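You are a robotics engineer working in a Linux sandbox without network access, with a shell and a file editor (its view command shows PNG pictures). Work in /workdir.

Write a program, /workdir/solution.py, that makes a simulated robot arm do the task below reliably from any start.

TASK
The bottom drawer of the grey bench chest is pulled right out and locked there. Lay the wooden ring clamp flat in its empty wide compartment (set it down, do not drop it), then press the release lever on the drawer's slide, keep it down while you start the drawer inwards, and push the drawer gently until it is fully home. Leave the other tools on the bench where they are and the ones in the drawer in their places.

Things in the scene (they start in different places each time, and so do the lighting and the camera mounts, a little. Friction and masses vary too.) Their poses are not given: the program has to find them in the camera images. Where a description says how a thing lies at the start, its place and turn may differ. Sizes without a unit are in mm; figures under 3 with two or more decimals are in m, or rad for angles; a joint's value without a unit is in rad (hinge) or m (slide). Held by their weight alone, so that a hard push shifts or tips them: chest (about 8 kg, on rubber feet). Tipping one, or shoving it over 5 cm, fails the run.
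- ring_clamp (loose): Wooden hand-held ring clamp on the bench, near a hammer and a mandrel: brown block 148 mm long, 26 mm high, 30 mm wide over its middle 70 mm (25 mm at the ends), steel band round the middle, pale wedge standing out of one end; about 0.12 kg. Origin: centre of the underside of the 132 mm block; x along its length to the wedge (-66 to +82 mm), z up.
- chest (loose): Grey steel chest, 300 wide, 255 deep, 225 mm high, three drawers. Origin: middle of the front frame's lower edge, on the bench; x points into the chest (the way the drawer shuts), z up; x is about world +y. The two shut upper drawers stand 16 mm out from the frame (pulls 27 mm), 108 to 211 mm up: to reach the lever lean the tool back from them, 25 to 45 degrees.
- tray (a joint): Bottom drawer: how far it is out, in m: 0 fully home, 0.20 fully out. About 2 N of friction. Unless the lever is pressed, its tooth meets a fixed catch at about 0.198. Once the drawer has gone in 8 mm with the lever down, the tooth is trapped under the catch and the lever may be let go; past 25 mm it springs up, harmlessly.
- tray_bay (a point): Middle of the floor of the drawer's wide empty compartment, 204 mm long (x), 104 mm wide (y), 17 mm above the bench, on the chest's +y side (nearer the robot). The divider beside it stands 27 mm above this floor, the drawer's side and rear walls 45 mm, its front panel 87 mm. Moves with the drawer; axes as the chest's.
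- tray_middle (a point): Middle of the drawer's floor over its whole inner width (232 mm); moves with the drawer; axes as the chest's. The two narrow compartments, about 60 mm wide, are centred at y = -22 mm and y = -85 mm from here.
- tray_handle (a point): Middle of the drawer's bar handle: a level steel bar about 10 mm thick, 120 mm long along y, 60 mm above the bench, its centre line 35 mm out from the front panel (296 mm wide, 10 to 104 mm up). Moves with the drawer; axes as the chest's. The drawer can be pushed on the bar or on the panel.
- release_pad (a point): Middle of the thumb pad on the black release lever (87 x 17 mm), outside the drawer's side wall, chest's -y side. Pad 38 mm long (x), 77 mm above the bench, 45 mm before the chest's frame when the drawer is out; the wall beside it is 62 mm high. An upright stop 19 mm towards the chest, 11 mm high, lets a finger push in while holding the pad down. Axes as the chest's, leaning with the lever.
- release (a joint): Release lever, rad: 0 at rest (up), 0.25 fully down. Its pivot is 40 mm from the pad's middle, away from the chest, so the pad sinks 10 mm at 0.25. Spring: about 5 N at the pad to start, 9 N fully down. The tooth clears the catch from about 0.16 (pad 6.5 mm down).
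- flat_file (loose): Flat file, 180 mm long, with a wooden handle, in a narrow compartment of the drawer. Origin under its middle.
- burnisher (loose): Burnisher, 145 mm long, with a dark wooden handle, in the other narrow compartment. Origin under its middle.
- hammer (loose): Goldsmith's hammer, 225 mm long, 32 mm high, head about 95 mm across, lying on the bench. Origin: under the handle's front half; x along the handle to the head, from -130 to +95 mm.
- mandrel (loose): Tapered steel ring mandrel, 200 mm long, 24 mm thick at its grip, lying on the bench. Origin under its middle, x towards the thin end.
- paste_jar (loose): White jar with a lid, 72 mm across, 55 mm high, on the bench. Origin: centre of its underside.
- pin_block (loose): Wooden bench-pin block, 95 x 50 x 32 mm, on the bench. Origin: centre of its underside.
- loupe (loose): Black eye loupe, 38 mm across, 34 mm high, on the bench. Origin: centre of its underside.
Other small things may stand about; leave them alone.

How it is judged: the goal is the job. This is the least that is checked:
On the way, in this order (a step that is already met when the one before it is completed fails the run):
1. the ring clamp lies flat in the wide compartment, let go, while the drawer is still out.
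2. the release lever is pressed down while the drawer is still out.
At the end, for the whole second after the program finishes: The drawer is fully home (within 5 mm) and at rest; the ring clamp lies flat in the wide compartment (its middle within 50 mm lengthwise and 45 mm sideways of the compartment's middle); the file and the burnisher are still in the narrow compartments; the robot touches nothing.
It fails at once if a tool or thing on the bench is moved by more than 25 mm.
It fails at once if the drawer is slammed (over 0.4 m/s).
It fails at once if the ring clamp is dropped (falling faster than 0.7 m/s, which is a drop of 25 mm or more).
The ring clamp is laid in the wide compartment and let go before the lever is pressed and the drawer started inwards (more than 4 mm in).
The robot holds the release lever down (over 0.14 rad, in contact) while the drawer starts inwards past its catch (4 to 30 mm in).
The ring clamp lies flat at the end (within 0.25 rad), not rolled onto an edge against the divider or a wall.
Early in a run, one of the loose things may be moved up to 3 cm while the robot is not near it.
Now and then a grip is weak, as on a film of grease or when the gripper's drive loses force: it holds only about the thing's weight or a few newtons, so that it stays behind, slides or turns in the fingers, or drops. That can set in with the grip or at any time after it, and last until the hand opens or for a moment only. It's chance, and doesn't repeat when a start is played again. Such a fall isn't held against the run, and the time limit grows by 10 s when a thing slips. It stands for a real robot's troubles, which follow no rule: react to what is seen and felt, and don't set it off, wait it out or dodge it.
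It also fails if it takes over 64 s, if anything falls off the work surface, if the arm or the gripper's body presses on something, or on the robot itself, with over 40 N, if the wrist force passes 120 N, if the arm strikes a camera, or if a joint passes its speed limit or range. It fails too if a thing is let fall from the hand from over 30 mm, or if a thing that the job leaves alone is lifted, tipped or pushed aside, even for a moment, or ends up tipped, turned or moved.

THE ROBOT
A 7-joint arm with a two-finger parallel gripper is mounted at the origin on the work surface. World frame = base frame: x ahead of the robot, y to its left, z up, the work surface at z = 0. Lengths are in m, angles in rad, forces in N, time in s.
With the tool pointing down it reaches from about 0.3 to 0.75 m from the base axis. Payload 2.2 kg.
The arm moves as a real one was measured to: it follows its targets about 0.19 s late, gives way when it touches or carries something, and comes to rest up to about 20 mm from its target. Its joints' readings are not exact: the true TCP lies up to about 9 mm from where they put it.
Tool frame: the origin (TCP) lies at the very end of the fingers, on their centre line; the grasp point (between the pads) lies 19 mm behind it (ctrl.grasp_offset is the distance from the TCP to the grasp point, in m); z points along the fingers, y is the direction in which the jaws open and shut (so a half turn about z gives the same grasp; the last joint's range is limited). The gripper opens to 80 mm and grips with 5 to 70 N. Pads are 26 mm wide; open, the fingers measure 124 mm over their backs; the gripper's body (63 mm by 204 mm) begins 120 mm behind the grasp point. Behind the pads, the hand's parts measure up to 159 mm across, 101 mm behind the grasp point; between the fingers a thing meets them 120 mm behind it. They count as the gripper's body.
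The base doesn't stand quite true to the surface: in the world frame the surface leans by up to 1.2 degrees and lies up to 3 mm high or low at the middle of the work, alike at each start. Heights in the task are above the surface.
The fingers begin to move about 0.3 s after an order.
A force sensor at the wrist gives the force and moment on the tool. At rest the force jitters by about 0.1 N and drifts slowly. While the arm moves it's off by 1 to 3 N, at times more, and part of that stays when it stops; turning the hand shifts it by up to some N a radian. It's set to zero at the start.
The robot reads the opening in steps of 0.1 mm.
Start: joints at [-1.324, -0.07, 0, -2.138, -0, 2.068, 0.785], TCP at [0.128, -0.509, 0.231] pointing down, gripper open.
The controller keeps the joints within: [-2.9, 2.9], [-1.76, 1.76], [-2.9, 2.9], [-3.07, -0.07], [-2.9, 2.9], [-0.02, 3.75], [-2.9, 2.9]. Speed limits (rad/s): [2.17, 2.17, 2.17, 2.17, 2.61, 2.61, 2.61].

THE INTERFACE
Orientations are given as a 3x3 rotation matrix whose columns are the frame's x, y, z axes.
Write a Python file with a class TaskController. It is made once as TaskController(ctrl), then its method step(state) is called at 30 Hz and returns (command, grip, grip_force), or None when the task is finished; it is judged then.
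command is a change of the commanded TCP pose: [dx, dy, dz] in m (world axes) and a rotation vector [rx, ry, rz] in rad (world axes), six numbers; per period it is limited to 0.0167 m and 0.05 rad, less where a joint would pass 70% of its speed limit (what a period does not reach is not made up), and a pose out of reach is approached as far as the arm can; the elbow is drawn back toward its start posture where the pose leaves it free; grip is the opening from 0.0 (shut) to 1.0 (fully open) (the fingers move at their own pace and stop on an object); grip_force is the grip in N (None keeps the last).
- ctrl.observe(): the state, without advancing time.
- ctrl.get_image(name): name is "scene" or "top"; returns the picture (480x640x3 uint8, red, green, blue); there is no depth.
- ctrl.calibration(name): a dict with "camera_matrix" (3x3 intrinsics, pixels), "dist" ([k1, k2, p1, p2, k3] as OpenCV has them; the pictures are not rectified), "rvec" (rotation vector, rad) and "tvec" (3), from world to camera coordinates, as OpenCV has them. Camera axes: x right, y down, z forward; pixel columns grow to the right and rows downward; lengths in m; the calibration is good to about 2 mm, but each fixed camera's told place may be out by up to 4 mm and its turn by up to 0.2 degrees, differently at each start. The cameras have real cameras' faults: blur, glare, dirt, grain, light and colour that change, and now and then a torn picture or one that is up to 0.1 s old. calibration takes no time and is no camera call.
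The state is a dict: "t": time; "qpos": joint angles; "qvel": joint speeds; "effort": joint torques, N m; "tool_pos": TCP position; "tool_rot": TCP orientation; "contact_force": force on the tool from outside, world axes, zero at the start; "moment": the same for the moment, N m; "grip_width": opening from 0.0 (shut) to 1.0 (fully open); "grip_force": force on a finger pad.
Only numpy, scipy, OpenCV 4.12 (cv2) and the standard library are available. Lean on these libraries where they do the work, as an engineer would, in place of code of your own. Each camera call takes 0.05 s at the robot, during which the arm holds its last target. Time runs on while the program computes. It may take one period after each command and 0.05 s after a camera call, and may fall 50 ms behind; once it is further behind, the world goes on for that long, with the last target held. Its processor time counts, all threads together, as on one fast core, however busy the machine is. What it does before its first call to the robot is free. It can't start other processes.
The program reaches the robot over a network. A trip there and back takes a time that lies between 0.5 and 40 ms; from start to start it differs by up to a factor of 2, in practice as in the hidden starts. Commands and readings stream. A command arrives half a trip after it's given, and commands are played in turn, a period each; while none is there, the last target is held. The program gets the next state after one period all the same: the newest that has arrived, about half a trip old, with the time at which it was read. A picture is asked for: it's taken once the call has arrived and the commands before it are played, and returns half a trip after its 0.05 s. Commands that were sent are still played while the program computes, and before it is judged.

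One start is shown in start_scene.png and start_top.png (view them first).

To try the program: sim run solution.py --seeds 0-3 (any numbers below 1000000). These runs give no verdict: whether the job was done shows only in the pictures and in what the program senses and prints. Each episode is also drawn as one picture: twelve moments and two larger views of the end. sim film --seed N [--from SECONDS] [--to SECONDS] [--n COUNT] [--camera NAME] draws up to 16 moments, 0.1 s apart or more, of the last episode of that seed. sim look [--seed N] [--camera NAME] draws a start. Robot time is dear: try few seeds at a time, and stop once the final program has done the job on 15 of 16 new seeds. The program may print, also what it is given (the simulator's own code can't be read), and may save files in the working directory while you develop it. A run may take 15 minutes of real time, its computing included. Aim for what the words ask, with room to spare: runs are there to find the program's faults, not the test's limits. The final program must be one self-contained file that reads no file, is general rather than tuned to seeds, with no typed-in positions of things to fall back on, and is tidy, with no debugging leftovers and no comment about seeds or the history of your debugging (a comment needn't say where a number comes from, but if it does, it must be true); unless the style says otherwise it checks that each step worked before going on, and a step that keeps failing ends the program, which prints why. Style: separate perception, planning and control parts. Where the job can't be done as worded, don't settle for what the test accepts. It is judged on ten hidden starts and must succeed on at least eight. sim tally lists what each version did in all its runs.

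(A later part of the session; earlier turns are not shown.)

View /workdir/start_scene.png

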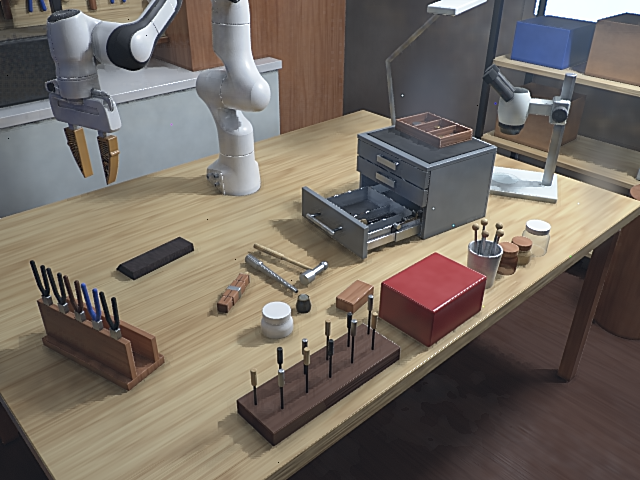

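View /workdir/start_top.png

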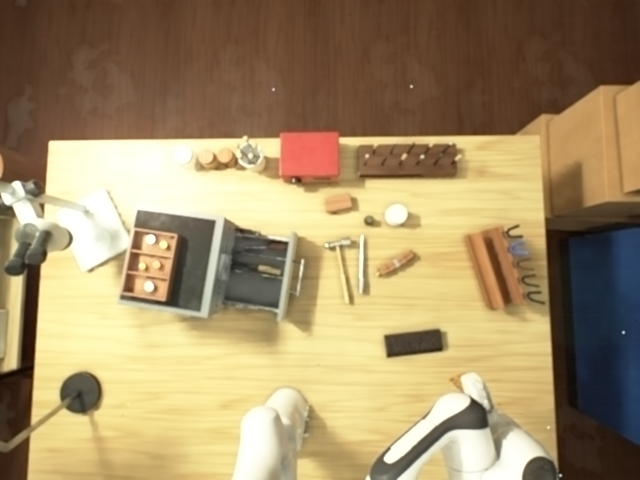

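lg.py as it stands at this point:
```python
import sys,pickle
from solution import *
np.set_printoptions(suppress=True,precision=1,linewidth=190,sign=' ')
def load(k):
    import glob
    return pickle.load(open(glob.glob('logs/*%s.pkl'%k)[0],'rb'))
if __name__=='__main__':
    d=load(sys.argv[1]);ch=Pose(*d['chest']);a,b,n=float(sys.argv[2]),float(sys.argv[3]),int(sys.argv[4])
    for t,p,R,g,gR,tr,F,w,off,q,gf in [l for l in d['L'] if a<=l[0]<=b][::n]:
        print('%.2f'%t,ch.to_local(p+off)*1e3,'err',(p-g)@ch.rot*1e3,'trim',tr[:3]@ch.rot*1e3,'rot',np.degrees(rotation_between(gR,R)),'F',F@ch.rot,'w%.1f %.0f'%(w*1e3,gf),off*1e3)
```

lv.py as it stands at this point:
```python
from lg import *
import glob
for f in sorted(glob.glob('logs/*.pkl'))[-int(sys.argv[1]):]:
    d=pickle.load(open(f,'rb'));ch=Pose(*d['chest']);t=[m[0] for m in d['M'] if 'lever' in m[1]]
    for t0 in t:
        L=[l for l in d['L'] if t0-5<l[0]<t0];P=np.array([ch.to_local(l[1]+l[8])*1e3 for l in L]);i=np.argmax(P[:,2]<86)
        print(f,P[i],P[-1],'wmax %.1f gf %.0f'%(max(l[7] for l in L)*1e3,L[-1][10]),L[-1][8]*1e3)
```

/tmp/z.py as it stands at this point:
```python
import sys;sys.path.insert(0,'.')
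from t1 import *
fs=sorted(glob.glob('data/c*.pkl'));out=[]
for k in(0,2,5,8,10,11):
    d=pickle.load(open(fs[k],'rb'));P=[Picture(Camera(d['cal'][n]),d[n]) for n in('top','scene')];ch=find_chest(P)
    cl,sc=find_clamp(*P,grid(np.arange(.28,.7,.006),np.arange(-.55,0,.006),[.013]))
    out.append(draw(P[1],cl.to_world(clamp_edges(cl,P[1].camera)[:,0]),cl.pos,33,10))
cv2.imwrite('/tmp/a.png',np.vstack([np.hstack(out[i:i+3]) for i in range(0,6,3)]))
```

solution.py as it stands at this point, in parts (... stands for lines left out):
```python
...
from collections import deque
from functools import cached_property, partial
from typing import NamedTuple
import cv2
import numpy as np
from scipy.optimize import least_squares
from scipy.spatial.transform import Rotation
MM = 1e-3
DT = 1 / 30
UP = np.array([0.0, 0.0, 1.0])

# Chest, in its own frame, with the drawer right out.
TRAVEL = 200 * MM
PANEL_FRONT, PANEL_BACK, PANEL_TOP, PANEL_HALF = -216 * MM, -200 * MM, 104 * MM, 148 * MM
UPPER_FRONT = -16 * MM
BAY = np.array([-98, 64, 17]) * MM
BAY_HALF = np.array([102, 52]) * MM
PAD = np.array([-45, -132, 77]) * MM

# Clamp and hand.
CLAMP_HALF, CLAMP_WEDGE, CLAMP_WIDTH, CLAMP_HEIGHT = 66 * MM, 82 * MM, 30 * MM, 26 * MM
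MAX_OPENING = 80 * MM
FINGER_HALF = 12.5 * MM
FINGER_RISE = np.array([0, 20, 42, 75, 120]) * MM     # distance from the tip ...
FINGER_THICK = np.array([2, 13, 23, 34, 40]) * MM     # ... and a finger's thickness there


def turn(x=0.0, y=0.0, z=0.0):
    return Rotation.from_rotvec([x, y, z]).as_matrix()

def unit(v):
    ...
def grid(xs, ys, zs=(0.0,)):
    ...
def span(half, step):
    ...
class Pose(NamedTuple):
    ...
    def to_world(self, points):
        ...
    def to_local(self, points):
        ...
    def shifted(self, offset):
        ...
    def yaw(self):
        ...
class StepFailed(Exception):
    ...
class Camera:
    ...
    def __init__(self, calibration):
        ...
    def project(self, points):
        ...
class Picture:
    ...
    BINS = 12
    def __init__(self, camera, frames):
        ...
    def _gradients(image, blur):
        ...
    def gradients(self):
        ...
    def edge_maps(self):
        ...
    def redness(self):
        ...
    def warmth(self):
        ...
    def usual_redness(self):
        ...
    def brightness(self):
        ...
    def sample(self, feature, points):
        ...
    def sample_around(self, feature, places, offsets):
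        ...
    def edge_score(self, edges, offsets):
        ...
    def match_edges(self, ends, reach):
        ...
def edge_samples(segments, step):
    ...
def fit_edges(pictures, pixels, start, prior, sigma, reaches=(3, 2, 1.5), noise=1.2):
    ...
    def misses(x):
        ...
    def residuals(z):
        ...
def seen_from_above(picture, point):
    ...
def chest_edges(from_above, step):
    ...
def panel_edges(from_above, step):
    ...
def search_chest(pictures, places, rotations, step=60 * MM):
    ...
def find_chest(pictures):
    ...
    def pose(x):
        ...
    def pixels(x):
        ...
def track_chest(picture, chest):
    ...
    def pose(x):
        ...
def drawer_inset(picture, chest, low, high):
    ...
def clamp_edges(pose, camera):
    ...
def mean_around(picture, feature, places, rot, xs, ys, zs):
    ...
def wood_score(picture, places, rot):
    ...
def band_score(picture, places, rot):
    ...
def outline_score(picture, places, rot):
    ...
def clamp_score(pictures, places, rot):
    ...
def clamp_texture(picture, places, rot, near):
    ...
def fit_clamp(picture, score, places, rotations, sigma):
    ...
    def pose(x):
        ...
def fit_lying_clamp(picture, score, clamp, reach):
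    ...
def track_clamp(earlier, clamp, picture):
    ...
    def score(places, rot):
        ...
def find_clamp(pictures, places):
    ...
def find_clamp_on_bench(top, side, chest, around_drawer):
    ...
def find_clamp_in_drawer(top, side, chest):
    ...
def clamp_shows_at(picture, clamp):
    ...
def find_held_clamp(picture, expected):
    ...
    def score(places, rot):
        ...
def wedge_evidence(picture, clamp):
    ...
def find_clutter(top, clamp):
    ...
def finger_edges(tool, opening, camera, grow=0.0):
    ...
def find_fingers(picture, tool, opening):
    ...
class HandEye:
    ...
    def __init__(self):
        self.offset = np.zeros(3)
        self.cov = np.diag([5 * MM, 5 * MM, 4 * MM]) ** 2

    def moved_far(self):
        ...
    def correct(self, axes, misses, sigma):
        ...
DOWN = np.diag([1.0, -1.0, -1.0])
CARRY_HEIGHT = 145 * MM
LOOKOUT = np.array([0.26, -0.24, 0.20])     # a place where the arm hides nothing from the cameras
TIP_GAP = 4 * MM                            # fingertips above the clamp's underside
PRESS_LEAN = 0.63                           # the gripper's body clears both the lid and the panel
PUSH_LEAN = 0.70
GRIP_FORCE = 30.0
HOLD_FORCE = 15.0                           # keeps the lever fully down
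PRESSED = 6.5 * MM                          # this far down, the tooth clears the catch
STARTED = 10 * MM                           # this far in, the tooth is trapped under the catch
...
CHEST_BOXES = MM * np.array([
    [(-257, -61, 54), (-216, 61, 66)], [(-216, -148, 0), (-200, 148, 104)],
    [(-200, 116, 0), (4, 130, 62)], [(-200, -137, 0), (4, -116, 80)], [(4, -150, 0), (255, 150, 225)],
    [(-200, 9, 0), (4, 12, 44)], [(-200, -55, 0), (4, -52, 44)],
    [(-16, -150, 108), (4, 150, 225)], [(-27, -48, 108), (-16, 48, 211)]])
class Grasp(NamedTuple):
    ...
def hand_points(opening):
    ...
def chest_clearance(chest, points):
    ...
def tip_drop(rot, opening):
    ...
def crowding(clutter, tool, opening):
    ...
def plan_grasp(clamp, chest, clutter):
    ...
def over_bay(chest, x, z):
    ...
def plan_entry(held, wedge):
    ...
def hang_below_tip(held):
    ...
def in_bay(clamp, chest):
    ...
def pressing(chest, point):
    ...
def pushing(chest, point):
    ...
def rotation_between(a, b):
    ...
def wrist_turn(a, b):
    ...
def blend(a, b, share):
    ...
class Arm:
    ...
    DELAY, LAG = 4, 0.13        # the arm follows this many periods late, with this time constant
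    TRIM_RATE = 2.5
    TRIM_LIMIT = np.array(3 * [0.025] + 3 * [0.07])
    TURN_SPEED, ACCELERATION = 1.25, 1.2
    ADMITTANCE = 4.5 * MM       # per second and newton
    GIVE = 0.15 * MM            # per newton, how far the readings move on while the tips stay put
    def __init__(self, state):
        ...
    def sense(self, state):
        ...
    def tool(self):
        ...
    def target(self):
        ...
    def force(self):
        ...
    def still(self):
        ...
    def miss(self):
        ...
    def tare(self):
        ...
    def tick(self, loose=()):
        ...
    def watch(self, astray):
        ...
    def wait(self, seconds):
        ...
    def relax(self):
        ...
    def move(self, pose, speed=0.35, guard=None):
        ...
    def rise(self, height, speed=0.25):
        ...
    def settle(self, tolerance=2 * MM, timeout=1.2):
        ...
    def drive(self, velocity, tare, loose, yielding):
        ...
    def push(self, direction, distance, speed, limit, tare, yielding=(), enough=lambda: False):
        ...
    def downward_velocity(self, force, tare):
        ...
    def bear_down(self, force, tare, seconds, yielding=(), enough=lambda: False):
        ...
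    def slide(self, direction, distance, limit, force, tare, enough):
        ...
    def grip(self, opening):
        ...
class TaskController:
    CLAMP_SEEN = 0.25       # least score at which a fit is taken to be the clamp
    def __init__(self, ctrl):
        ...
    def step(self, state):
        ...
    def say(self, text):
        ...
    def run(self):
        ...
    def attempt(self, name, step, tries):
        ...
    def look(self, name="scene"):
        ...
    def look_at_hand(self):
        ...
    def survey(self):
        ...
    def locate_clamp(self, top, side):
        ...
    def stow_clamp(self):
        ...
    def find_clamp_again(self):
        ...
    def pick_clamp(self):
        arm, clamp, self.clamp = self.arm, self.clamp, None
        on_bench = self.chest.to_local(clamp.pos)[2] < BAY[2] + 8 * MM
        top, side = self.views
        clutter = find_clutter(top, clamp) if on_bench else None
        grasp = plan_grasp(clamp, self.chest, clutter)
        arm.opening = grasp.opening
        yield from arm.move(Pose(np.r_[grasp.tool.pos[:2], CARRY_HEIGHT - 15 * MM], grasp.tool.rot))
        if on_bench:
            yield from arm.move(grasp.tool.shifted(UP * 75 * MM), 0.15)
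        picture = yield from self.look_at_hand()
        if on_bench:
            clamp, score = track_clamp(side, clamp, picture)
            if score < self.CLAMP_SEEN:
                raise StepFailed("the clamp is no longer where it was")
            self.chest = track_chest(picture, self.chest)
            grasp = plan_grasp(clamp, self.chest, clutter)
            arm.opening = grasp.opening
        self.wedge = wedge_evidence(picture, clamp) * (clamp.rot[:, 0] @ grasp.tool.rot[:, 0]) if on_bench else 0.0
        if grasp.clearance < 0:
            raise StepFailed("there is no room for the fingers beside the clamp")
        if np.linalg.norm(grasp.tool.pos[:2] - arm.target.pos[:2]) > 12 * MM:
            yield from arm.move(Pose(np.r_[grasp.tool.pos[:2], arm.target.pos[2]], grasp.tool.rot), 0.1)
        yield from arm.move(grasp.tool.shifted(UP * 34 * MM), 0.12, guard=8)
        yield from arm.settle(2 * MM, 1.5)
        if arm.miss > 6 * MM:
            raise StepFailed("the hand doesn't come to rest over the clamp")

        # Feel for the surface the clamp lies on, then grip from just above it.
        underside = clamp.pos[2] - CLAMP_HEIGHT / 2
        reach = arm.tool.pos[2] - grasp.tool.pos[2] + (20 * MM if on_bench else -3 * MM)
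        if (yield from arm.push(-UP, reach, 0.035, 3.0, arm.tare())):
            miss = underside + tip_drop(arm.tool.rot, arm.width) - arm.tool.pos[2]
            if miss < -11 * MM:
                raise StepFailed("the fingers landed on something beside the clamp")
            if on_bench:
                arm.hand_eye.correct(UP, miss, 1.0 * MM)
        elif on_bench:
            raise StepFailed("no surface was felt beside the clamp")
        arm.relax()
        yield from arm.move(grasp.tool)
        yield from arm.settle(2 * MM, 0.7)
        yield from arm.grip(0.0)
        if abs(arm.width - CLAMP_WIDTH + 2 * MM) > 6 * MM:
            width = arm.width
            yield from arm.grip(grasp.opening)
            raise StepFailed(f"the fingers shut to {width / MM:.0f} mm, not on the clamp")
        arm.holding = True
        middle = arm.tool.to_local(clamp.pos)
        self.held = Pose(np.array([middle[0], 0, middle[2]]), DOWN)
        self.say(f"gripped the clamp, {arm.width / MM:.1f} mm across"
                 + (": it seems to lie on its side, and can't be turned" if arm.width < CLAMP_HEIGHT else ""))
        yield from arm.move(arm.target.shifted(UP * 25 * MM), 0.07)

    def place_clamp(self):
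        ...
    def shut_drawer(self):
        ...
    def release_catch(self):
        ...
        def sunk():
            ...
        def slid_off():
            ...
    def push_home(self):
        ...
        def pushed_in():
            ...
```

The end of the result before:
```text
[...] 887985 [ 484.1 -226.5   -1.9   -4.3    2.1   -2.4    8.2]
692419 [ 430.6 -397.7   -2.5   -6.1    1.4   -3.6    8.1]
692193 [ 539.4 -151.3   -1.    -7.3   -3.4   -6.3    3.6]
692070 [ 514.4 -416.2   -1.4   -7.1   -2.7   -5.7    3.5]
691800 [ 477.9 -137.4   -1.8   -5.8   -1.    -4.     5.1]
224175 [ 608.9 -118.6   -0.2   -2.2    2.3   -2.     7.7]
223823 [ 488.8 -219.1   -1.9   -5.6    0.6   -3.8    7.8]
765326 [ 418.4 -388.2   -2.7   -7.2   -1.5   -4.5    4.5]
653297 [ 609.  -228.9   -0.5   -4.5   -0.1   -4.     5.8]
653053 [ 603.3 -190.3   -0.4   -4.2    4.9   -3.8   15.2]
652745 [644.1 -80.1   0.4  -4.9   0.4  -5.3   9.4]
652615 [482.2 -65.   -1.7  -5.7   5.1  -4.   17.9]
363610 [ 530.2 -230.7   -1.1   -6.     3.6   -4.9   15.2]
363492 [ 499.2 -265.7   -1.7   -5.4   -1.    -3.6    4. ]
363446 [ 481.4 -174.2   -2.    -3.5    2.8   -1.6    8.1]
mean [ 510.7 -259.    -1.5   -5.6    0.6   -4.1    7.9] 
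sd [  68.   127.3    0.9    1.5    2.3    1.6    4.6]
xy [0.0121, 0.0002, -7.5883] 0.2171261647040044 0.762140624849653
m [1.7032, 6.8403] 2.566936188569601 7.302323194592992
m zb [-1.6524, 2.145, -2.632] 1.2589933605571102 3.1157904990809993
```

```bash
cd /workdir && python3 - <<'E'
s=open('solution.py').read()
def rep(a,b):
    global s
    assert s.count(a)==1,(s.count(a),a); s=s.replace(a,b)
rep("np.diag([5 * MM, 5 * MM, 4 * MM]) ** 2","np.diag([8 * MM, 8 * MM, 5 * MM]) ** 2")
rep("FINGER_HALF = 12.5 * MM\n","BENCH_READING = -1.5 * MM                             # height the joints give for tips on the bench\nFINGER_HALF = 12.5 * MM\n")
rep("""        if on_bench:
            clamp, score = track_clamp(side, clamp, picture)
""","""        underside = clamp.pos[2] - CLAMP_HEIGHT / 2
        if on_bench:
            # The bench's height settles what the side view leaves open: how far off the fingers are.
            arm.hand_eye.correct(UP, underside - BENCH_READING - arm.hand_eye.offset[2], 1.0 * MM)
            clamp, score = track_clamp(side, clamp, picture)
""")
rep("""        underside = clamp.pos[2] - CLAMP_HEIGHT / 2
        reach =""","        reach =")
rep("if miss < -11 * MM:","if miss < (-7 if on_bench else -11) * MM:")
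rep("[-45, -132, 77]","[-45, -130, 77]")
open('solution.py','w').write(s)
E
python3 - <<'E'
from lg import *
import glob
for f in sorted(glob.glob('logs/*.pkl'))[-4:]:
    d=pickle.load(open(f,'rb'));ch=Pose(*d['chest']);t0=[m[0] for m in d['M'] if 'lever' in m[1]][0]
    L=[l for l in d['L'] if t0-5.5<l[0]<t0];P=np.array([ch.to_local(l[1]+l[8])*1e3 for l in L]);F=np.array([l[6][2] for l in L]);i=np.argmax(F>F[0]+2.5)
    print(P[0],P[i],P[-1])
E
sed -n '/def pick_clamp/,/def place_clamp/p' solution.py
(cat solution.py devtail.py; echo "FORCE=None"; cat showtail.py) > dev.py; sim run dev.py --seeds 110,203,205,219 | grep -v drawn
python3 - <<'E'
from lg import *
import glob
for f in sorted(glob.glob('logs/*.pkl'))[-4:]:
    d=pickle.load(open(f,'rb'));print([ (round(l[0],1),(l[8]*1e3).round(1).tolist()) for a,l in zip(d['L'],d['L'][1:]) if np.any(a[8]!=l[8])])
    ch=Pose(*d['chest']);t0=[m[0] for m in d['M'] if 'lever' in m[1]][0]
    L=[l for l in d['L'] if t0-5.5<l[0]<t0];P=np.array([ch.to_local(l[1]+l[8])*1e3 for l in L]);F=np.array([l[6][2] for l in L]);i=np.argmax(F>F[0]+2.5)
    print('   ',P[0],P[i],P[-1])
E
```

```text
[ -61.8 -137.   123.4] [ -44.7 -129.4   77.9] [ -26.4 -129.4   66.5]
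[ -62.1 -136.3  123.8] [ -44.8 -129.3   78.4] [ -27.1 -129.4   66.7]
[ -43.8 -133.7   92.2] [ -45.7 -128.9   76.6] [ -25.9 -129.2   64.5]
[ -43.5 -131.2   90.8] [ -45.  -131.7   76. ] [ -27.4 -131.8   64.8]
    def pick_clamp(self):
        arm, clamp, self.clamp = self.arm, self.clamp, None
        on_bench = self.chest.to_local(clamp.pos)[2] < BAY[2] + 8 * MM
        top, side = self.views
        clutter = find_clutter(top, clamp) if on_bench else None
        grasp = plan_grasp(clamp, self.chest, clutter)
        arm.opening = grasp.opening
        yield from arm.move(Pose(np.r_[grasp.tool.pos[:2], CARRY_HEIGHT - 15 * MM], grasp.tool.rot))
        if on_bench:
            yield from arm.move(grasp.tool.shifted(UP * 75 * MM), 0.15)
        picture = yield from self.look_at_hand()
        underside = clamp.pos[2] - CLAMP_HEIGHT / 2
        if on_bench:
            # The bench's height settles what the side view leaves open: how far off the fingers are.
            arm.hand_eye.correct(UP, underside - BENCH_READING - arm.hand_eye.offset[2], 1.0 * MM)
            clamp, score = track_clamp(side, clamp, picture)
            if score < self.CLAMP_SEEN:
                raise StepFailed("the clamp is no longer where it was")
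            self.chest = track_chest(picture, self.chest)
            grasp = plan_grasp(clamp, self.chest, clutter)
            arm.opening = grasp.opening
        self.wedge = wedge_evidence(picture, clamp) * (clamp.rot[:, 0] @ grasp.tool.rot[:, 0]) if on_bench else 0.0
        if grasp.clearance < 0:
            raise StepFailed("there is no room for the fingers beside the clamp")
        if np.linalg.norm(grasp.tool.pos[:2] - arm.target.pos[:2]) > 12 * MM:
            yield from arm.move(Pose(np.r_[grasp.tool.pos[:2], arm.target.pos[2]], grasp.tool.rot), 0.1)
        yield from arm.move(grasp.tool.shifted(UP * 34 * MM), 0.12, guard=8)
        yield from arm.settle(2 * MM, 1.5)
        if arm.miss > 6 * MM:
            raise StepFailed("the hand doesn't come to rest over the clamp")

        # Feel for the surface the clamp lies on, then grip from just above it.
        reach = arm.tool.pos[2] - grasp.tool.pos[2] + (20 * MM if on_bench else -3 * MM)
        if (yield from arm.push(-UP, reach, 0.035, 3.0, arm.tare())):
            miss = underside + tip_drop(arm.tool.rot, arm.width) - arm.tool.pos[2]
            if miss < (-7 if on_bench else -11) * MM:
                raise StepFailed("the fingers landed on something beside the clamp")
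            if on_bench:
                arm.hand_eye.correct(UP, miss, 1.0 * MM)
        elif on_bench:
            raise StepFailed("no surface was felt beside the clamp")
        arm.relax()
        yield from arm.move(grasp.tool)
        yield from arm.settle(2 * MM, 0.7)
        yield from arm.grip(0.0)
        if abs(arm.width - CLAMP_WIDTH + 2 * MM) > 6 * MM:
            width = arm.width
            yield from arm.grip(grasp.opening)
            raise StepFailed(f"the fingers shut to {width / MM:.0f} mm, not on the clamp")
        arm.holding = True
        middle = arm.tool.to_local(clamp.pos)
        self.held = Pose(np.array([middle[0], 0, middle[2]]), DOWN)
        self.say(f"gripped the clamp, {arm.width / MM:.1f} mm across"
                 + (": it seems to lie on its side, and can't be turned" if arm.width < CLAMP_HEIGHT else ""))
        yield from arm.move(arm.target.shifted(UP * 25 * MM), 0.07)

    def place_clamp(self):
seed 110: ran (43.6 s, 1.07 s of it while the program computed)
  peaks (forces smoothed over 0.04 s; joint_speed as a share of its limit): {'wrist_N': 29.8, 'joint_speed': 0.63}
  printed:
    /workdir/logs/r223172172.pkl
    grasp shift -0 open 54 roll 0.0 crowd 0.15 [ 611. -127.    4.]
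    grasp shift -0 open 54 roll 0.0 crowd 0.13 [ 611. -128.    4.]
     10.7 s  gripped the clamp, 28.0 mm across
     21.5 s  laid the clamp in the compartment (-2.6 mm from the expected height)
     32.1 s  lever pressed 8.5 mm down, drawer 17.7 mm in
     41.7 s  drawer home: 200.4 mm in by touch, 199.5 mm by sight
     41.7 s  done
seed 203: ran (45.1 s, 1.15 s of it while the program computed)
  peaks (forces smoothed over 0.04 s; joint_speed as a share of its limit): {'wrist_N': 28.0, 'joint_speed': 0.63}
  printed:
    /workdir/logs/r223172421.pkl
    grasp shift 0 open 54 roll 0.0 crowd 0.05 [627. -73.   7.]
    grasp shift 0 open 54 roll 0.0 crowd 0.20 [647. -71.   7.]
     12.4 s  gripped the clamp, 27.9 mm across
     23.6 s  laid the clamp in the compartment (-3.1 mm from the expected height)
     33.7 s  lever pressed 9.2 mm down, drawer 17.2 mm in
     43.2 s  drawer home: 199.4 mm in by touch, 199.0 mm by sight
     43.2 s  done
seed 205: ran (60.47 s, 1.67 s of it while the program computed)
  peaks (forces smoothed over 0.04 s; joint_speed as a share of its limit): {'wrist_N': 25.75, 'joint_speed': 0.6}
  printed:
    /workdir/logs/r223172243.pkl
    grasp shift 0 open 54 roll 0.0 crowd 0.14 [ 446. -483.    9.]
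    grasp shift 0 open 54 roll 0.0 crowd 0.22 [ 438. -465.    9.]
     12.8 s  gripped the clamp, 27.8 mm across
     13.6 s  stowing the clamp: the clamp slipped out of the fingers
    grasp shift 0 open 54 roll 0.0 crowd 0.11 [ 438. -464.    9.]
    grasp shift 0 open 54 roll 0.0 crowd 0.11 [ 438. -464.    9.]
     27.0 s  gripped the clamp, 27.8 mm across
     39.1 s  laid the clamp in the compartment (-1.7 mm from the expected height)
     48.7 s  lever pressed 9.3 mm down, drawer 14.0 mm in
     58.6 s  drawer home: 206.9 mm in by touch, 199.3 mm by sight
     58.6 s  done
seed 219: ran (44.58 s, 1.09 s of it while the program computed)
  peaks (forces smoothed over 0.04 s; joint_speed as a share of its limit): {'wrist_N': 29.1, 'joint_speed': 0.58}
  printed:
    /workdir/logs/r223172145.pkl
    grasp shift 0 open 54 roll 0.0 crowd 0.04 [ 543. -292.    7.]
    grasp shift 0 open 54 roll 0.0 crowd 0.10 [ 535. -308.    7.]
     10.6 s  gripped the clamp, 27.9 mm across
     23.1 s  laid the clamp in the compartment (-2.5 mm from the expected height)
     32.8 s  lever pressed 8.5 mm down, drawer 15.0 mm in
     42.7 s  drawer home: 202.4 mm in by touch, 199.9 mm by sight
     42.7 s  done
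4 run
[(5.2, [-5.3, 9.4, -3.7]), (9.0, [-5.6, 9.6, -4.0]), (15.5, [-6.3, 9.1, -4.0]), (20.5, [-6.1, 8.9, -2.4]), (23.1, [-6.2, 8.2, -2.8]), (26.6, [-3.8, 8.3, -3.8])]
    [ -60.9 -135.6  116.7] [ -45.  -128.7   76.2] [ -27.1 -128.8   65. ]
[(5.8, [-5.7, 6.4, -7.1]), (9.4, [-6.6, 7.4, -8.0]), (13.9, [-8.4, 5.9, -8.0]), (18.8, [-8.2, 5.7, -6.2]), (21.5, [-8.8, 4.6, -6.6]), (25.0, [-8.4, 4.6, -6.8])]
    [ -44.6 -131.6   91.3] [ -45.9 -126.8   77.8] [ -25.4 -127.    66.4]
[(7.4, [-1.6, 8.7, -2.1]), (11.2, [-1.4, 8.5, -1.9]), (21.4, [-1.6, 8.6, -2.2]), (25.4, [-1.2, 8.3, -1.7]), (31.6, [-2.6, 7.3, -1.7]), (36.4, [-2.5, 7.3, -0.6]), (39.1, [-3.8, 6.7, -0.3]), (42.6, [-1.1, 8.1, 0.1])]
    [ -58.8 -135.3  119. ] [ -44.5 -129.2   77.3] [ -27.3 -129.    65.7]
[(7.0, [-1.8, 8.9, -4.6]), (10.8, [-2.8, 10.0, -5.6]), (15.5, [-4.7, 8.3, -5.6]), (20.4, [-4.5, 8.0, -3.5]), (23.6, [-6.0, 7.9, -2.8]), (26.8, [-4.4, 6.7, -5.0])]
    [ -45.7 -128.3   91.9] [ -45.2 -129.7   77.1] [ -25.  -129.9   65.2]
```

```bash
cd /workdir && awk 'length>120{print NR": "length}' solution.py; sed -n 1,40p solution.py; sed -n '/^def search_chest/,/^def track_chest/p' solution.py; sed -n '/^DOWN = /,/^class Grasp/p' solution.py; sed -n '/^class TaskController/,/def pick_clamp/p' solution.py; sed -n '/def place_clamp/,/---- the drawer/p' solution.py; python3 - <<'E'
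import ast,re
s=open('/workdir/solution.py').read();t=ast.parse(s)
names={n.name for n in ast.walk(t) if isinstance(n,(ast.FunctionDef,ast.ClassDef))}|{n.id for n in ast.walk(t) if isinstance(n,ast.Name) and isinstance(n.ctx,ast.Store)}
print([n for n in names if len(re.findall(r'\b'+n+r'\b',s))<2])
E
```

```text
"""Lay the ring clamp in the chest's open drawer, release the slide lock and shut the drawer.

Perception  fits 3D models of the chest, the clamp and the fingers to the camera pictures.
Planning    turns the poses that were found into tool poses.
Control     moves the arm, with a trim for its sag and friction and with force guards.
Task        strings the steps together, checks each one and repeats those that failed.
"""
from collections import deque
from functools import cached_property, partial
from typing import NamedTuple

import cv2
import numpy as np
from scipy.optimize import least_squares
from scipy.spatial.transform import Rotation

MM = 1e-3
DT = 1 / 30
UP = np.array([0.0, 0.0, 1.0])

# Chest, in its own frame, with the drawer right out.
TRAVEL = 200 * MM
PANEL_FRONT, PANEL_BACK, PANEL_TOP, PANEL_HALF = -216 * MM, -200 * MM, 104 * MM, 148 * MM
UPPER_FRONT = -16 * MM
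BAY = np.array([-98, 64, 17]) * MM
BAY_HALF = np.array([102, 52]) * MM
PAD = np.array([-45, -130, 77]) * MM

# Clamp and hand.
CLAMP_HALF, CLAMP_WEDGE, CLAMP_WIDTH, CLAMP_HEIGHT = 66 * MM, 82 * MM, 30 * MM, 26 * MM
MAX_OPENING = 80 * MM
BENCH_READING = -1.5 * MM                             # height the joints give for tips on the bench
FINGER_HALF = 12.5 * MM
FINGER_RISE = np.array([0, 20, 42, 75, 120]) * MM     # distance from the tip ...
FINGER_THICK = np.array([2, 13, 23, 34, 40]) * MM     # ... and a finger's thickness there


def turn(x=0.0, y=0.0, z=0.0):
    return Rotation.from_rotvec([x, y, z]).as_matrix()

def search_chest(pictures, places, rotations, step=60 * MM):
    """The place and rotation at which the chest's edges agree best with the pictures."""
    models = [chest_edges(seen_from_above(p, places.mean(0)), step) for p in pictures]
    scores = np.array([sum(p.edge_score(m @ rot.T, places) for p, m in zip(pictures, models))
                       for rot in rotations])
    i, j = np.unravel_index(scores.argmax(), scores.shape)
    return Pose(places[j], rotations[i])


def find_chest(pictures):
    """Find the chest in both cameras, and shift the cameras so that they agree on it."""
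    places = grid(np.arange(0.36, 0.70, 0.008), np.arange(0.04, 0.40, 0.008))
    rough = search_chest(pictures, places, [turn(z=np.pi / 2 + a) for a in span(0.4, 0.05)])
    # The cameras can disagree by more than the width of the lid's rim, so each also looks alone.
    nearby = rough.pos + grid(span(0.028, 0.002), span(0.028, 0.002))
    alone = [search_chest([p], nearby, [turn(z=a) @ rough.rot for a in span(0.04, 0.02)], 25 * MM)
             for p in pictures]
    rough = alone[0]
    shifts = [p.camera.project(own.pos) - p.camera.project(rough.pos) for p, own in zip(pictures, alone)]
    models = [chest_edges(seen_from_above(p, rough.pos), 12 * MM) for p in pictures]

    def pose(x):
        return Pose(rough.pos + x[:3], turn(*x[3:6]) @ rough.rot)

    def pixels(x):
        return [p.camera.project(pose(x).to_world(m)) + shift
                for p, m, shift in zip(pictures, models, x[6:].reshape(-1, 2))]

    sigma = [0.05, 0.05, 0.003, 0.01, 0.01, 0.2]
    for p in pictures:
        sigma += 2 * [p.camera.matrix[0, 0] * 0.003]
    start = np.concatenate([np.zeros(6), *shifts])
    x, support = fit_edges(pictures, pixels, start, np.zeros_like(start), sigma, (4, 3, 2, 1.5))
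    if max(support) < 0.6 or min(support) < 0.3:
        return None
    for p, shift in zip(pictures, x[6:].reshape(-1, 2)):
        p.camera.shift = p.camera.shift + shift
    return pose(x)


def track_chest(picture, chest):
DOWN = np.diag([1.0, -1.0, -1.0])
CARRY_HEIGHT = 145 * MM
LOOKOUT = np.array([0.26, -0.24, 0.20])     # a place where the arm hides nothing from the cameras
TIP_GAP = 4 * MM                            # fingertips above the clamp's underside
PRESS_LEAN = 0.63                           # the gripper's body clears both the lid and the panel
PUSH_LEAN = 0.70
GRIP_FORCE = 30.0
HOLD_FORCE = 15.0                           # keeps the lever fully down
PRESSED = 6.5 * MM                          # this far down, the tooth clears the catch
STARTED = 10 * MM                           # this far in, the tooth is trapped under the catch

# Solid parts of the open chest as boxes: handle, panel, walls, dividers, upper drawers, pulls.
CHEST_BOXES = MM * np.array([
    [(-257, -61, 54), (-216, 61, 66)], [(-216, -148, 0), (-200, 148, 104)],
    [(-200, 116, 0), (4, 130, 62)], [(-200, -137, 0), (4, -116, 80)], [(4, -150, 0), (255, 150, 225)],
    [(-200, 9, 0), (4, 12, 44)], [(-200, -55, 0), (4, -52, 44)],
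    [(-16, -150, 108), (4, 150, 225)], [(-27, -48, 108), (-16, 48, 211)]])


class Grasp(NamedTuple):
class TaskController:
    CLAMP_SEEN = 0.25       # least score at which a fit is taken to be the clamp

    def __init__(self, ctrl):
        self.ctrl = ctrl
        self.cameras = {name: Camera(ctrl.calibration(name)) for name in ("top", "scene")}
        self.arm = self.chest = self.clamp = self.held = None
        self.views = None           # the top and side pictures in which the clamp was found
        self.carried = False        # whether the clamp may have got into or beside the drawer
        self.inset = self.wedge = self.time = 0.0
        self.lever_aim = 0.0        # sideways, changed after a miss
        self.lever_top = 0.0        # the tool's height when it touches the lever at rest
        self.commands = self.run()

    def step(self, state):
        self.time = state["t"]
        if self.arm is None:
            self.arm = Arm(state)
        self.arm.sense(state)
        command = next(self.commands, None)
        if command is None:
            return None
        return command, self.arm.opening / MAX_OPENING, self.arm.grip_force

    def say(self, text):
        print(f"{self.time:5.1f} s  {text}")

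    def run(self):
        try:
            yield from self.attempt("finding the chest and the clamp", self.survey, 3)
            yield from self.attempt("stowing the clamp", self.stow_clamp, 4)
            yield from self.attempt("shutting the drawer", self.shut_drawer, 4)
            self.say("done")
        except StepFailed as failure:
            self.say(f"giving up: {failure}")
        yield from self.arm.wait(0.3)

    def attempt(self, name, step, tries):
        for _ in range(tries):
            try:
                return (yield from step())
            except StepFailed as failure:
                self.say(f"{name}: {failure}")
                self.arm.relax()
        raise StepFailed(f"{name} failed {tries} times")

    # ---- looking

    def look(self, name="scene"):
        return Picture(self.cameras[name], [self.ctrl.get_image(name) for _ in range(3)])

    def look_at_hand(self):
        """Come to rest, take a side picture and correct the hand-eye offset from it."""
        yield from self.arm.settle(12 * MM)
        picture = self.look()
        self.arm.hand_eye.moved_far()
        seen = find_fingers(picture, self.arm.tool, self.arm.width)
        if seen:
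            usable = 1 if self.arm.holding else 2       # a held clamp hides how high the tips are
            self.arm.hand_eye.correct(seen[0][:usable], seen[1][:usable], 1.5 * MM)
        else:
            self.say("fingers not made out; keeping the last hand-eye offset")
        return picture

    def survey(self):
        yield from self.arm.tick()
        top, side = self.look("top"), self.look()
        self.chest = self.chest or find_chest([top, side])
        if self.chest is None:
            raise StepFailed("the chest isn't seen")
        self.locate_clamp(top, side)

    def locate_clamp(self, top, side):
        found = [find_clamp_on_bench(top, side, self.chest, around_drawer=self.carried)]
        if self.carried:
            found.append(find_clamp_in_drawer(top, side, self.chest))
        clamp, score = max(found, key=lambda f: f[1])
        if score < self.CLAMP_SEEN:
            raise StepFailed("the clamp isn't seen")
        self.clamp, self.views = clamp, (top, side)

    # ---- the clamp

    def stow_clamp(self):
        arm = self.arm
        if not arm.holding:
            if self.clamp is None:
                yield from self.find_clamp_again()
                if in_bay(self.clamp, self.chest):
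                    self.say("the clamp has come to lie on the compartment's floor")
                    return
            yield from self.pick_clamp()
        yield from self.place_clamp()

    def find_clamp_again(self):
        arm = self.arm
        yield from arm.rise(CARRY_HEIGHT, 0.15)
        arm.opening = 56 * MM
        yield from arm.move(Pose(LOOKOUT, turn(z=0.8) @ DOWN))
        yield from arm.settle(20 * MM)
        top, side = self.look("top"), self.look()
        self.chest = track_chest(side, self.chest)
        self.locate_clamp(top, side)

    def pick_clamp(self):
    def place_clamp(self):
        arm = self.arm
        yield from arm.rise(CARRY_HEIGHT)
        self.carried = True
        yield from arm.move(over_bay(self.chest, PANEL_BACK + 55 * MM - self.held.pos[0], CARRY_HEIGHT), 0.3)
        picture = yield from self.look_at_hand()
        self.chest, tool = track_chest(picture, self.chest), arm.tool
        clamp, score = find_held_clamp(picture, Pose(tool.to_world(self.held.pos), tool.rot @ DOWN))
        held = self.held
        if score > 0.13:
            held = Pose(tool.to_local(clamp.pos), tool.rot.T @ clamp.rot)
            self.wedge += wedge_evidence(picture, clamp)
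        entry, landing = plan_entry(held, np.clip(self.wedge, -1, 1)), BAY[2] + hang_below_tip(held)
        yield from arm.move(over_bay(self.chest, entry, CARRY_HEIGHT - 10 * MM), 0.12, guard=6)
        yield from arm.settle(3 * MM, 0.6)
        yield from arm.move(over_bay(self.chest, entry, landing + 55 * MM), 0.08, guard=5)
        yield from arm.move(over_bay(self.chest, entry + 6 * MM, landing + 20 * MM), 0.08, guard=5)
        yield from arm.settle(3 * MM, 0.5)

        tare = arm.tare()
        if not (yield from arm.push(-UP, 45 * MM, 0.025, 3.0, tare)):
            raise StepFailed("the compartment's floor wasn't felt")
        floor = BAY[2] + hang_below_tip(self.held)
        if self.chest.to_local(arm.tool.pos)[2] > floor + 5 * MM:
            # The clamp has slid or turned: hold it lightly and press until it lies flat.
            arm.grip_force = 6.0
            yield from arm.bear_down(8.0, tare, 1.5)
            arm.grip_force = GRIP_FORCE
        height = self.chest.to_local(arm.tool.pos)[2] - floor
        if height > 21 * MM:
            raise StepFailed(f"the clamp stopped {height / MM:.0f} mm above the floor")
        if abs(height) < 5 * MM:
            arm.hand_eye.correct(UP, -height, 1.5 * MM)
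        arm.relax()
        yield from arm.tick()
        arm.holding = False
        laid = Pose(np.r_[arm.tool.to_world(held.pos)[:2], self.chest.to_world(BAY)[2] + CLAMP_HEIGHT / 2],
                    self.chest.rot)
        yield from arm.grip(CLAMP_WIDTH + 14 * MM)
        yield from arm.move(arm.target.shifted(UP * 30 * MM), 0.08)
        yield from arm.move(over_bay(self.chest, entry - 10 * MM, CARRY_HEIGHT), 0.2)
        if not clamp_shows_at((yield from self.look_at_hand()), laid):
            yield from self.find_clamp_again()
            if not in_bay(self.clamp, self.chest):
                raise StepFailed("the clamp isn't in the compartment")
        self.say(f"laid the clamp in the compartment ({height / MM:+.1f} mm from the expected height)")

    # ---- the drawer
['TaskController']
```

```bash
cd /workdir && sim run solution.py --seeds 300-307 2>&1 | grep -v drawn; sim tally | tail -1
```

```text
seed 300: ran (43.17 s, 0.99 s of it while the program computed)
  peaks (forces smoothed over 0.04 s; joint_speed as a share of its limit): {'wrist_N': 27.56, 'joint_speed': 0.63}
  printed:
     10.2 s  gripped the clamp, 27.8 mm across
     22.2 s  laid the clamp in the compartment (-3.8 mm from the expected height)
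     31.6 s  lever pressed 8.1 mm down, drawer 16.2 mm in
     41.3 s  drawer home: 204.0 mm in by touch, 199.5 mm by sight
     41.3 s  done
seed 301: ran (44.25 s, 1.13 s of it while the program computed)
  peaks (forces smoothed over 0.04 s; joint_speed as a share of its limit): {'wrist_N': 30.07, 'joint_speed': 0.58}
  printed:
     12.3 s  gripped the clamp, 27.8 mm across
     22.3 s  laid the clamp in the compartment (-1.5 mm from the expected height)
     32.5 s  lever pressed 8.3 mm down, drawer 15.4 mm in
     42.4 s  drawer home: 203.2 mm in by touch, 199.1 mm by sight
     42.4 s  done
seed 302: ran (46.13 s, 1.1 s of it while the program computed)
  peaks (forces smoothed over 0.04 s; joint_speed as a share of its limit): {'wrist_N': 29.13, 'joint_speed': 0.59}
  printed:
     12.5 s  gripped the clamp, 27.8 mm across
     24.7 s  laid the clamp in the compartment (-1.1 mm from the expected height)
     34.5 s  lever pressed 8.8 mm down, drawer 16.6 mm in
     44.2 s  drawer home: 201.4 mm in by touch, 201.1 mm by sight
     44.2 s  done
seed 303: ran (43.67 s, 1.02 s of it while the program computed)
  peaks (forces smoothed over 0.04 s; joint_speed as a share of its limit): {'wrist_N': 28.93, 'joint_speed': 0.59}
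  printed:
     11.2 s  gripped the clamp, 27.9 mm across
     22.3 s  laid the clamp in the compartment (-2.0 mm from the expected height)
     32.0 s  lever pressed 8.5 mm down, drawer 16.5 mm in
     41.8 s  drawer home: 203.6 mm in by touch, 199.5 mm by sight
     41.8 s  done
seed 304: ran (45.88 s, 1.2 s of it while the program computed)
  peaks (forces smoothed over 0.04 s; joint_speed as a share of its limit): {'wrist_N': 26.26, 'joint_speed': 0.58}
  printed:
     13.1 s  gripped the clamp, 27.9 mm across
     24.7 s  laid the clamp in the compartment (-1.7 mm from the expected height)
     34.2 s  lever pressed 9.0 mm down, drawer 14.8 mm in
     44.0 s  drawer home: 201.4 mm in by touch, 200.7 mm by sight
     44.0 s  done
seed 305: ran (46.42 s, 0.92 s of it while the program computed)
  peaks (forces smoothed over 0.04 s; joint_speed as a share of its limit): {'wrist_N': 29.6, 'joint_speed': 0.63}
  printed:
     11.5 s  gripped the clamp, 28.8 mm across
     24.0 s  laid the clamp in the compartment (-2.6 mm from the expected height)
     34.8 s  lever pressed 8.4 mm down, drawer 17.4 mm in
     44.5 s  drawer home: 201.2 mm in by touch, 200.1 mm by sight
     44.5 s  done
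seed 306: ran (44.69 s, 1.3 s of it while the program computed)
  peaks (forces smoothed over 0.04 s; joint_speed as a share of its limit): {'wrist_N': 26.6, 'joint_speed': 0.57}
  printed:
     10.8 s  gripped the clamp, 27.9 mm across
     23.6 s  laid the clamp in the compartment (-1.2 mm from the expected height)
     33.0 s  lever pressed 9.1 mm down, drawer 15.9 mm in
     42.8 s  drawer home: 201.7 mm in by touch, 201.1 mm by sight
     42.8 s  done
seed 307: ran (45.64 s, 1.23 s of it while the program computed)
  peaks (forces smoothed over 0.04 s; joint_speed as a share of its limit): {'wrist_N': 28.52, 'joint_speed': 0.6}
  printed:
     11.5 s  gripped the clamp, 27.9 mm across
     23.7 s  laid the clamp in the compartment (-3.8 mm from the expected height)
     34.1 s  lever pressed 8.9 mm down, drawer 14.5 mm in
     43.8 s  drawer home: 200.1 mm in by touch, 197.8 mm by sight
     43.8 s  done
8 run
version 24, solution.py as it stands: 8 runs, on seeds 300-307; peak wrist force 30 N, highest fall 0 mm, largest shift of a thing to be left alone 0 mm
```

```bash
cd /workdir && sim run solution.py --seeds 308-315 2>&1 | grep -v drawn; sim tally | tail -1; python3 - <<'E'
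import cv2,glob,numpy as np
out=[]
for s in range(300,316):
    im=cv2.imread(glob.glob('pics/film_*_%d.png'%s)[0])
    a=cv2.resize(im[225+225:675,0:300][50:150,110:240],None,fx=2.2,fy=2.2,interpolation=cv2.INTER_CUBIC)
    b=im[675+70:675+290,600+270:600+490]
    z=np.hstack([a,b]);cv2.putText(z,str(s),(3,16),0,.6,(0,255,255),2);out.append(z)
cv2.imwrite('/tmp/a.png',np.vstack([np.hstack(out[i:i+4]) for i in range(0,16,4)]))
E
```

View /tmp/a.png

```text
seed 308: ran (46.28 s, 0.99 s of it while the program computed)
  peaks (forces smoothed over 0.04 s; joint_speed as a share of its limit): {'wrist_N': 26.52, 'joint_speed': 0.6}
  printed:
     11.7 s  gripped the clamp, 27.8 mm across
     24.3 s  laid the clamp in the compartment (-4.7 mm from the expected height)
     34.6 s  lever pressed 8.2 mm down, drawer 15.3 mm in
     44.4 s  drawer home: 202.1 mm in by touch, 201.0 mm by sight
     44.4 s  done
seed 309: ran (43.65 s, 0.96 s of it while the program computed)
  peaks (forces smoothed over 0.04 s; joint_speed as a share of its limit): {'wrist_N': 26.16, 'joint_speed': 0.57}
  printed:
     11.0 s  gripped the clamp, 27.9 mm across
     22.0 s  laid the clamp in the compartment (-2.4 mm from the expected height)
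     32.0 s  lever pressed 9.5 mm down, drawer 14.9 mm in
     41.8 s  drawer home: 200.6 mm in by touch, 200.8 mm by sight
     41.8 s  done
seed 310: ran (43.55 s, 0.93 s of it while the program computed)
  peaks (forces smoothed over 0.04 s; joint_speed as a share of its limit): {'wrist_N': 29.95, 'joint_speed': 0.58}
  printed:
     10.3 s  gripped the clamp, 27.9 mm across
     22.1 s  laid the clamp in the compartment (-2.0 mm from the expected height)
     31.8 s  lever pressed 8.5 mm down, drawer 14.9 mm in
     41.6 s  drawer home: 202.1 mm in by touch, 200.3 mm by sight
     41.6 s  done
seed 311: ran (43.31 s, 1.07 s of it while the program computed)
  peaks (forces smoothed over 0.04 s; joint_speed as a share of its limit): {'wrist_N': 28.61, 'joint_speed': 0.58}
  printed:
      9.6 s  gripped the clamp, 27.8 mm across
     21.8 s  laid the clamp in the compartment (-1.1 mm from the expected height)
     31.6 s  lever pressed 8.8 mm down, drawer 14.9 mm in
     41.5 s  drawer home: 201.7 mm in by touch, 199.5 mm by sight
     41.5 s  done
seed 312: ran (42.78 s, 0.9 s of it while the program computed)
  peaks (forces smoothed over 0.04 s; joint_speed as a share of its limit): {'wrist_N': 29.95, 'joint_speed': 0.59}
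  printed:
     10.0 s  gripped the clamp, 27.8 mm across
     21.1 s  laid the clamp in the compartment (-1.3 mm from the expected height)
     31.1 s  lever pressed 8.6 mm down, drawer 15.0 mm in
     40.9 s  drawer home: 202.9 mm in by touch, 200.1 mm by sight
     40.9 s  done
seed 313: ran (45.88 s, 0.92 s of it while the program computed)
  peaks (forces smoothed over 0.04 s; joint_speed as a share of its limit): {'wrist_N': 29.07, 'joint_speed': 0.59}
  printed:
     12.6 s  gripped the clamp, 27.8 mm across
     23.8 s  laid the clamp in the compartment (-2.4 mm from the expected height)
     34.1 s  lever pressed 8.0 mm down, drawer 14.9 mm in
     44.0 s  drawer home: 203.4 mm in by touch, 197.6 mm by sight
     44.0 s  done
seed 314: ran (44.27 s, 1.01 s of it while the program computed)
  peaks (forces smoothed over 0.04 s; joint_speed as a share of its limit): {'wrist_N': 28.3, 'joint_speed': 0.58}
  printed:
     10.1 s  gripped the clamp, 28.0 mm across
     22.5 s  laid the clamp in the compartment (-3.6 mm from the expected height)
     32.6 s  lever pressed 8.9 mm down, drawer 14.3 mm in
     42.4 s  drawer home: 200.5 mm in by touch, 199.1 mm by sight
     42.4 s  done
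seed 315: ran (44.96 s, 1.0 s of it while the program computed)
  peaks (forces smoothed over 0.04 s; joint_speed as a share of its limit): {'wrist_N': 27.3, 'joint_speed': 0.59}
  printed:
     11.3 s  gripped the clamp, 27.8 mm across
     23.2 s  laid the clamp in the compartment (-2.8 mm from the expected height)
     33.1 s  lever pressed 9.9 mm down, drawer 15.1 mm in
     43.0 s  drawer home: 204.0 mm in by touch, 200.0 mm by sight
     43.0 s  done
8 run
version 24, solution.py as it stands: 16 runs, on seeds 300-315; peak wrist force 30 N, highest fall 0 mm, largest shift of a thing to be left alone 0 mm
```

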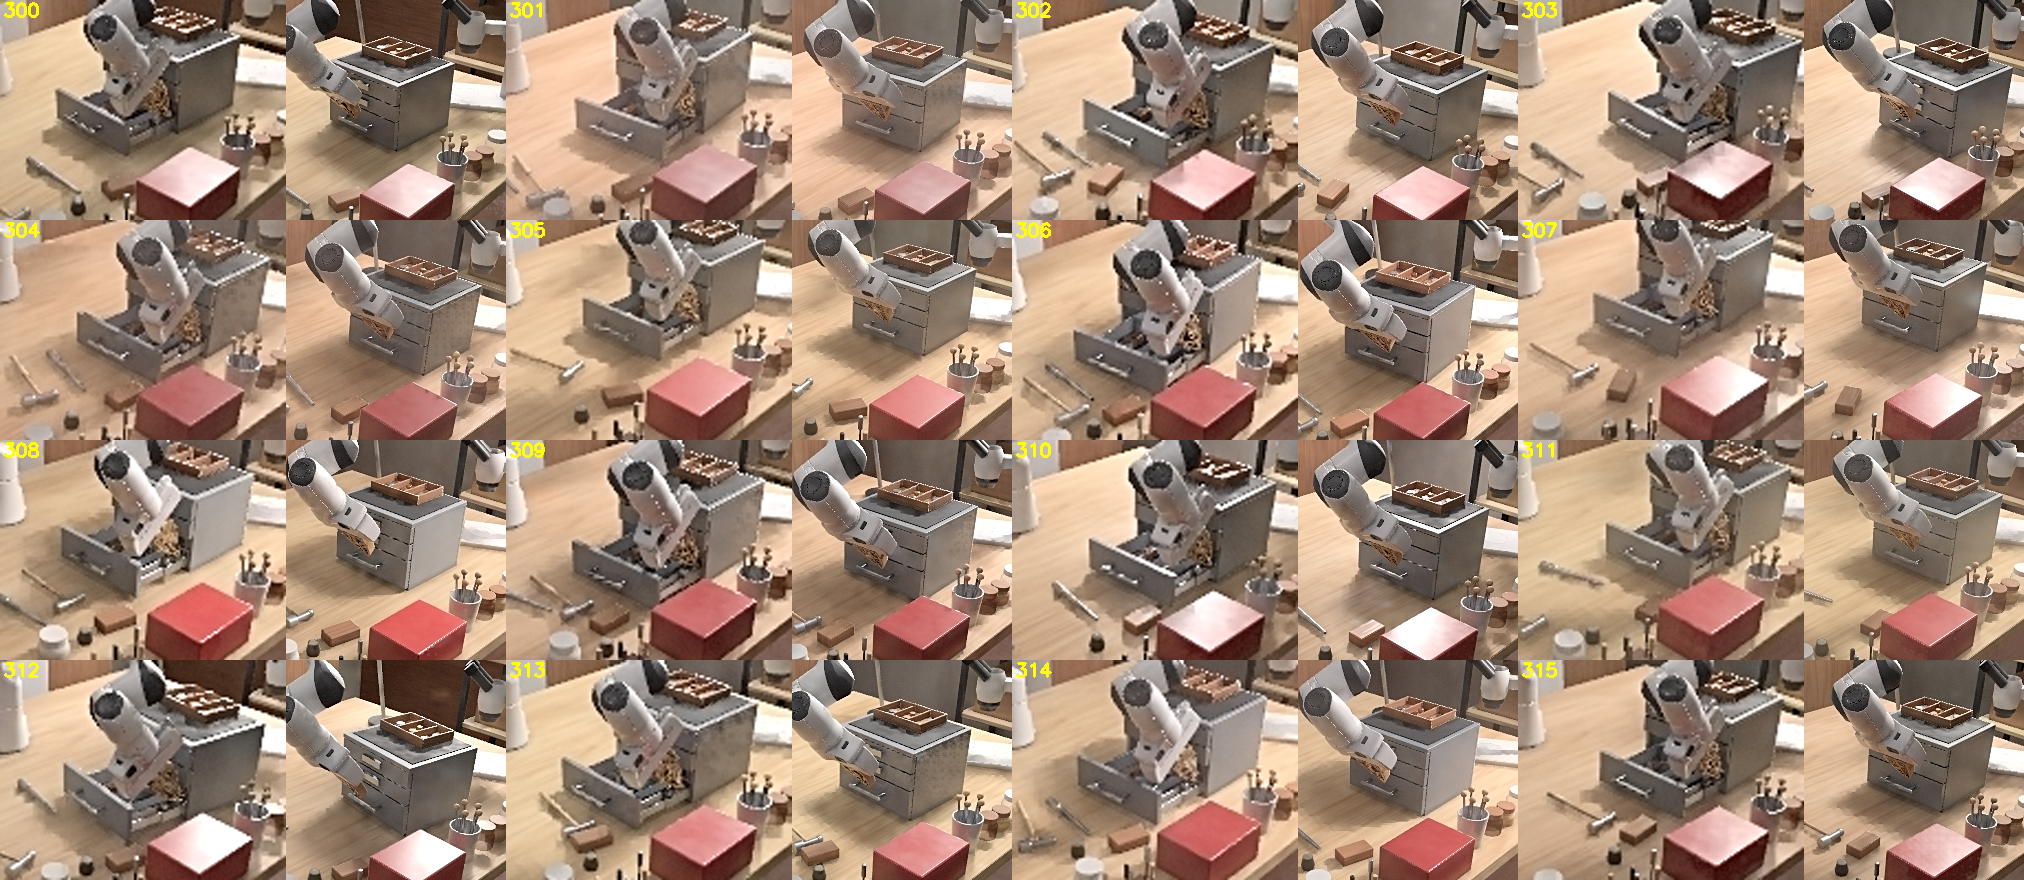

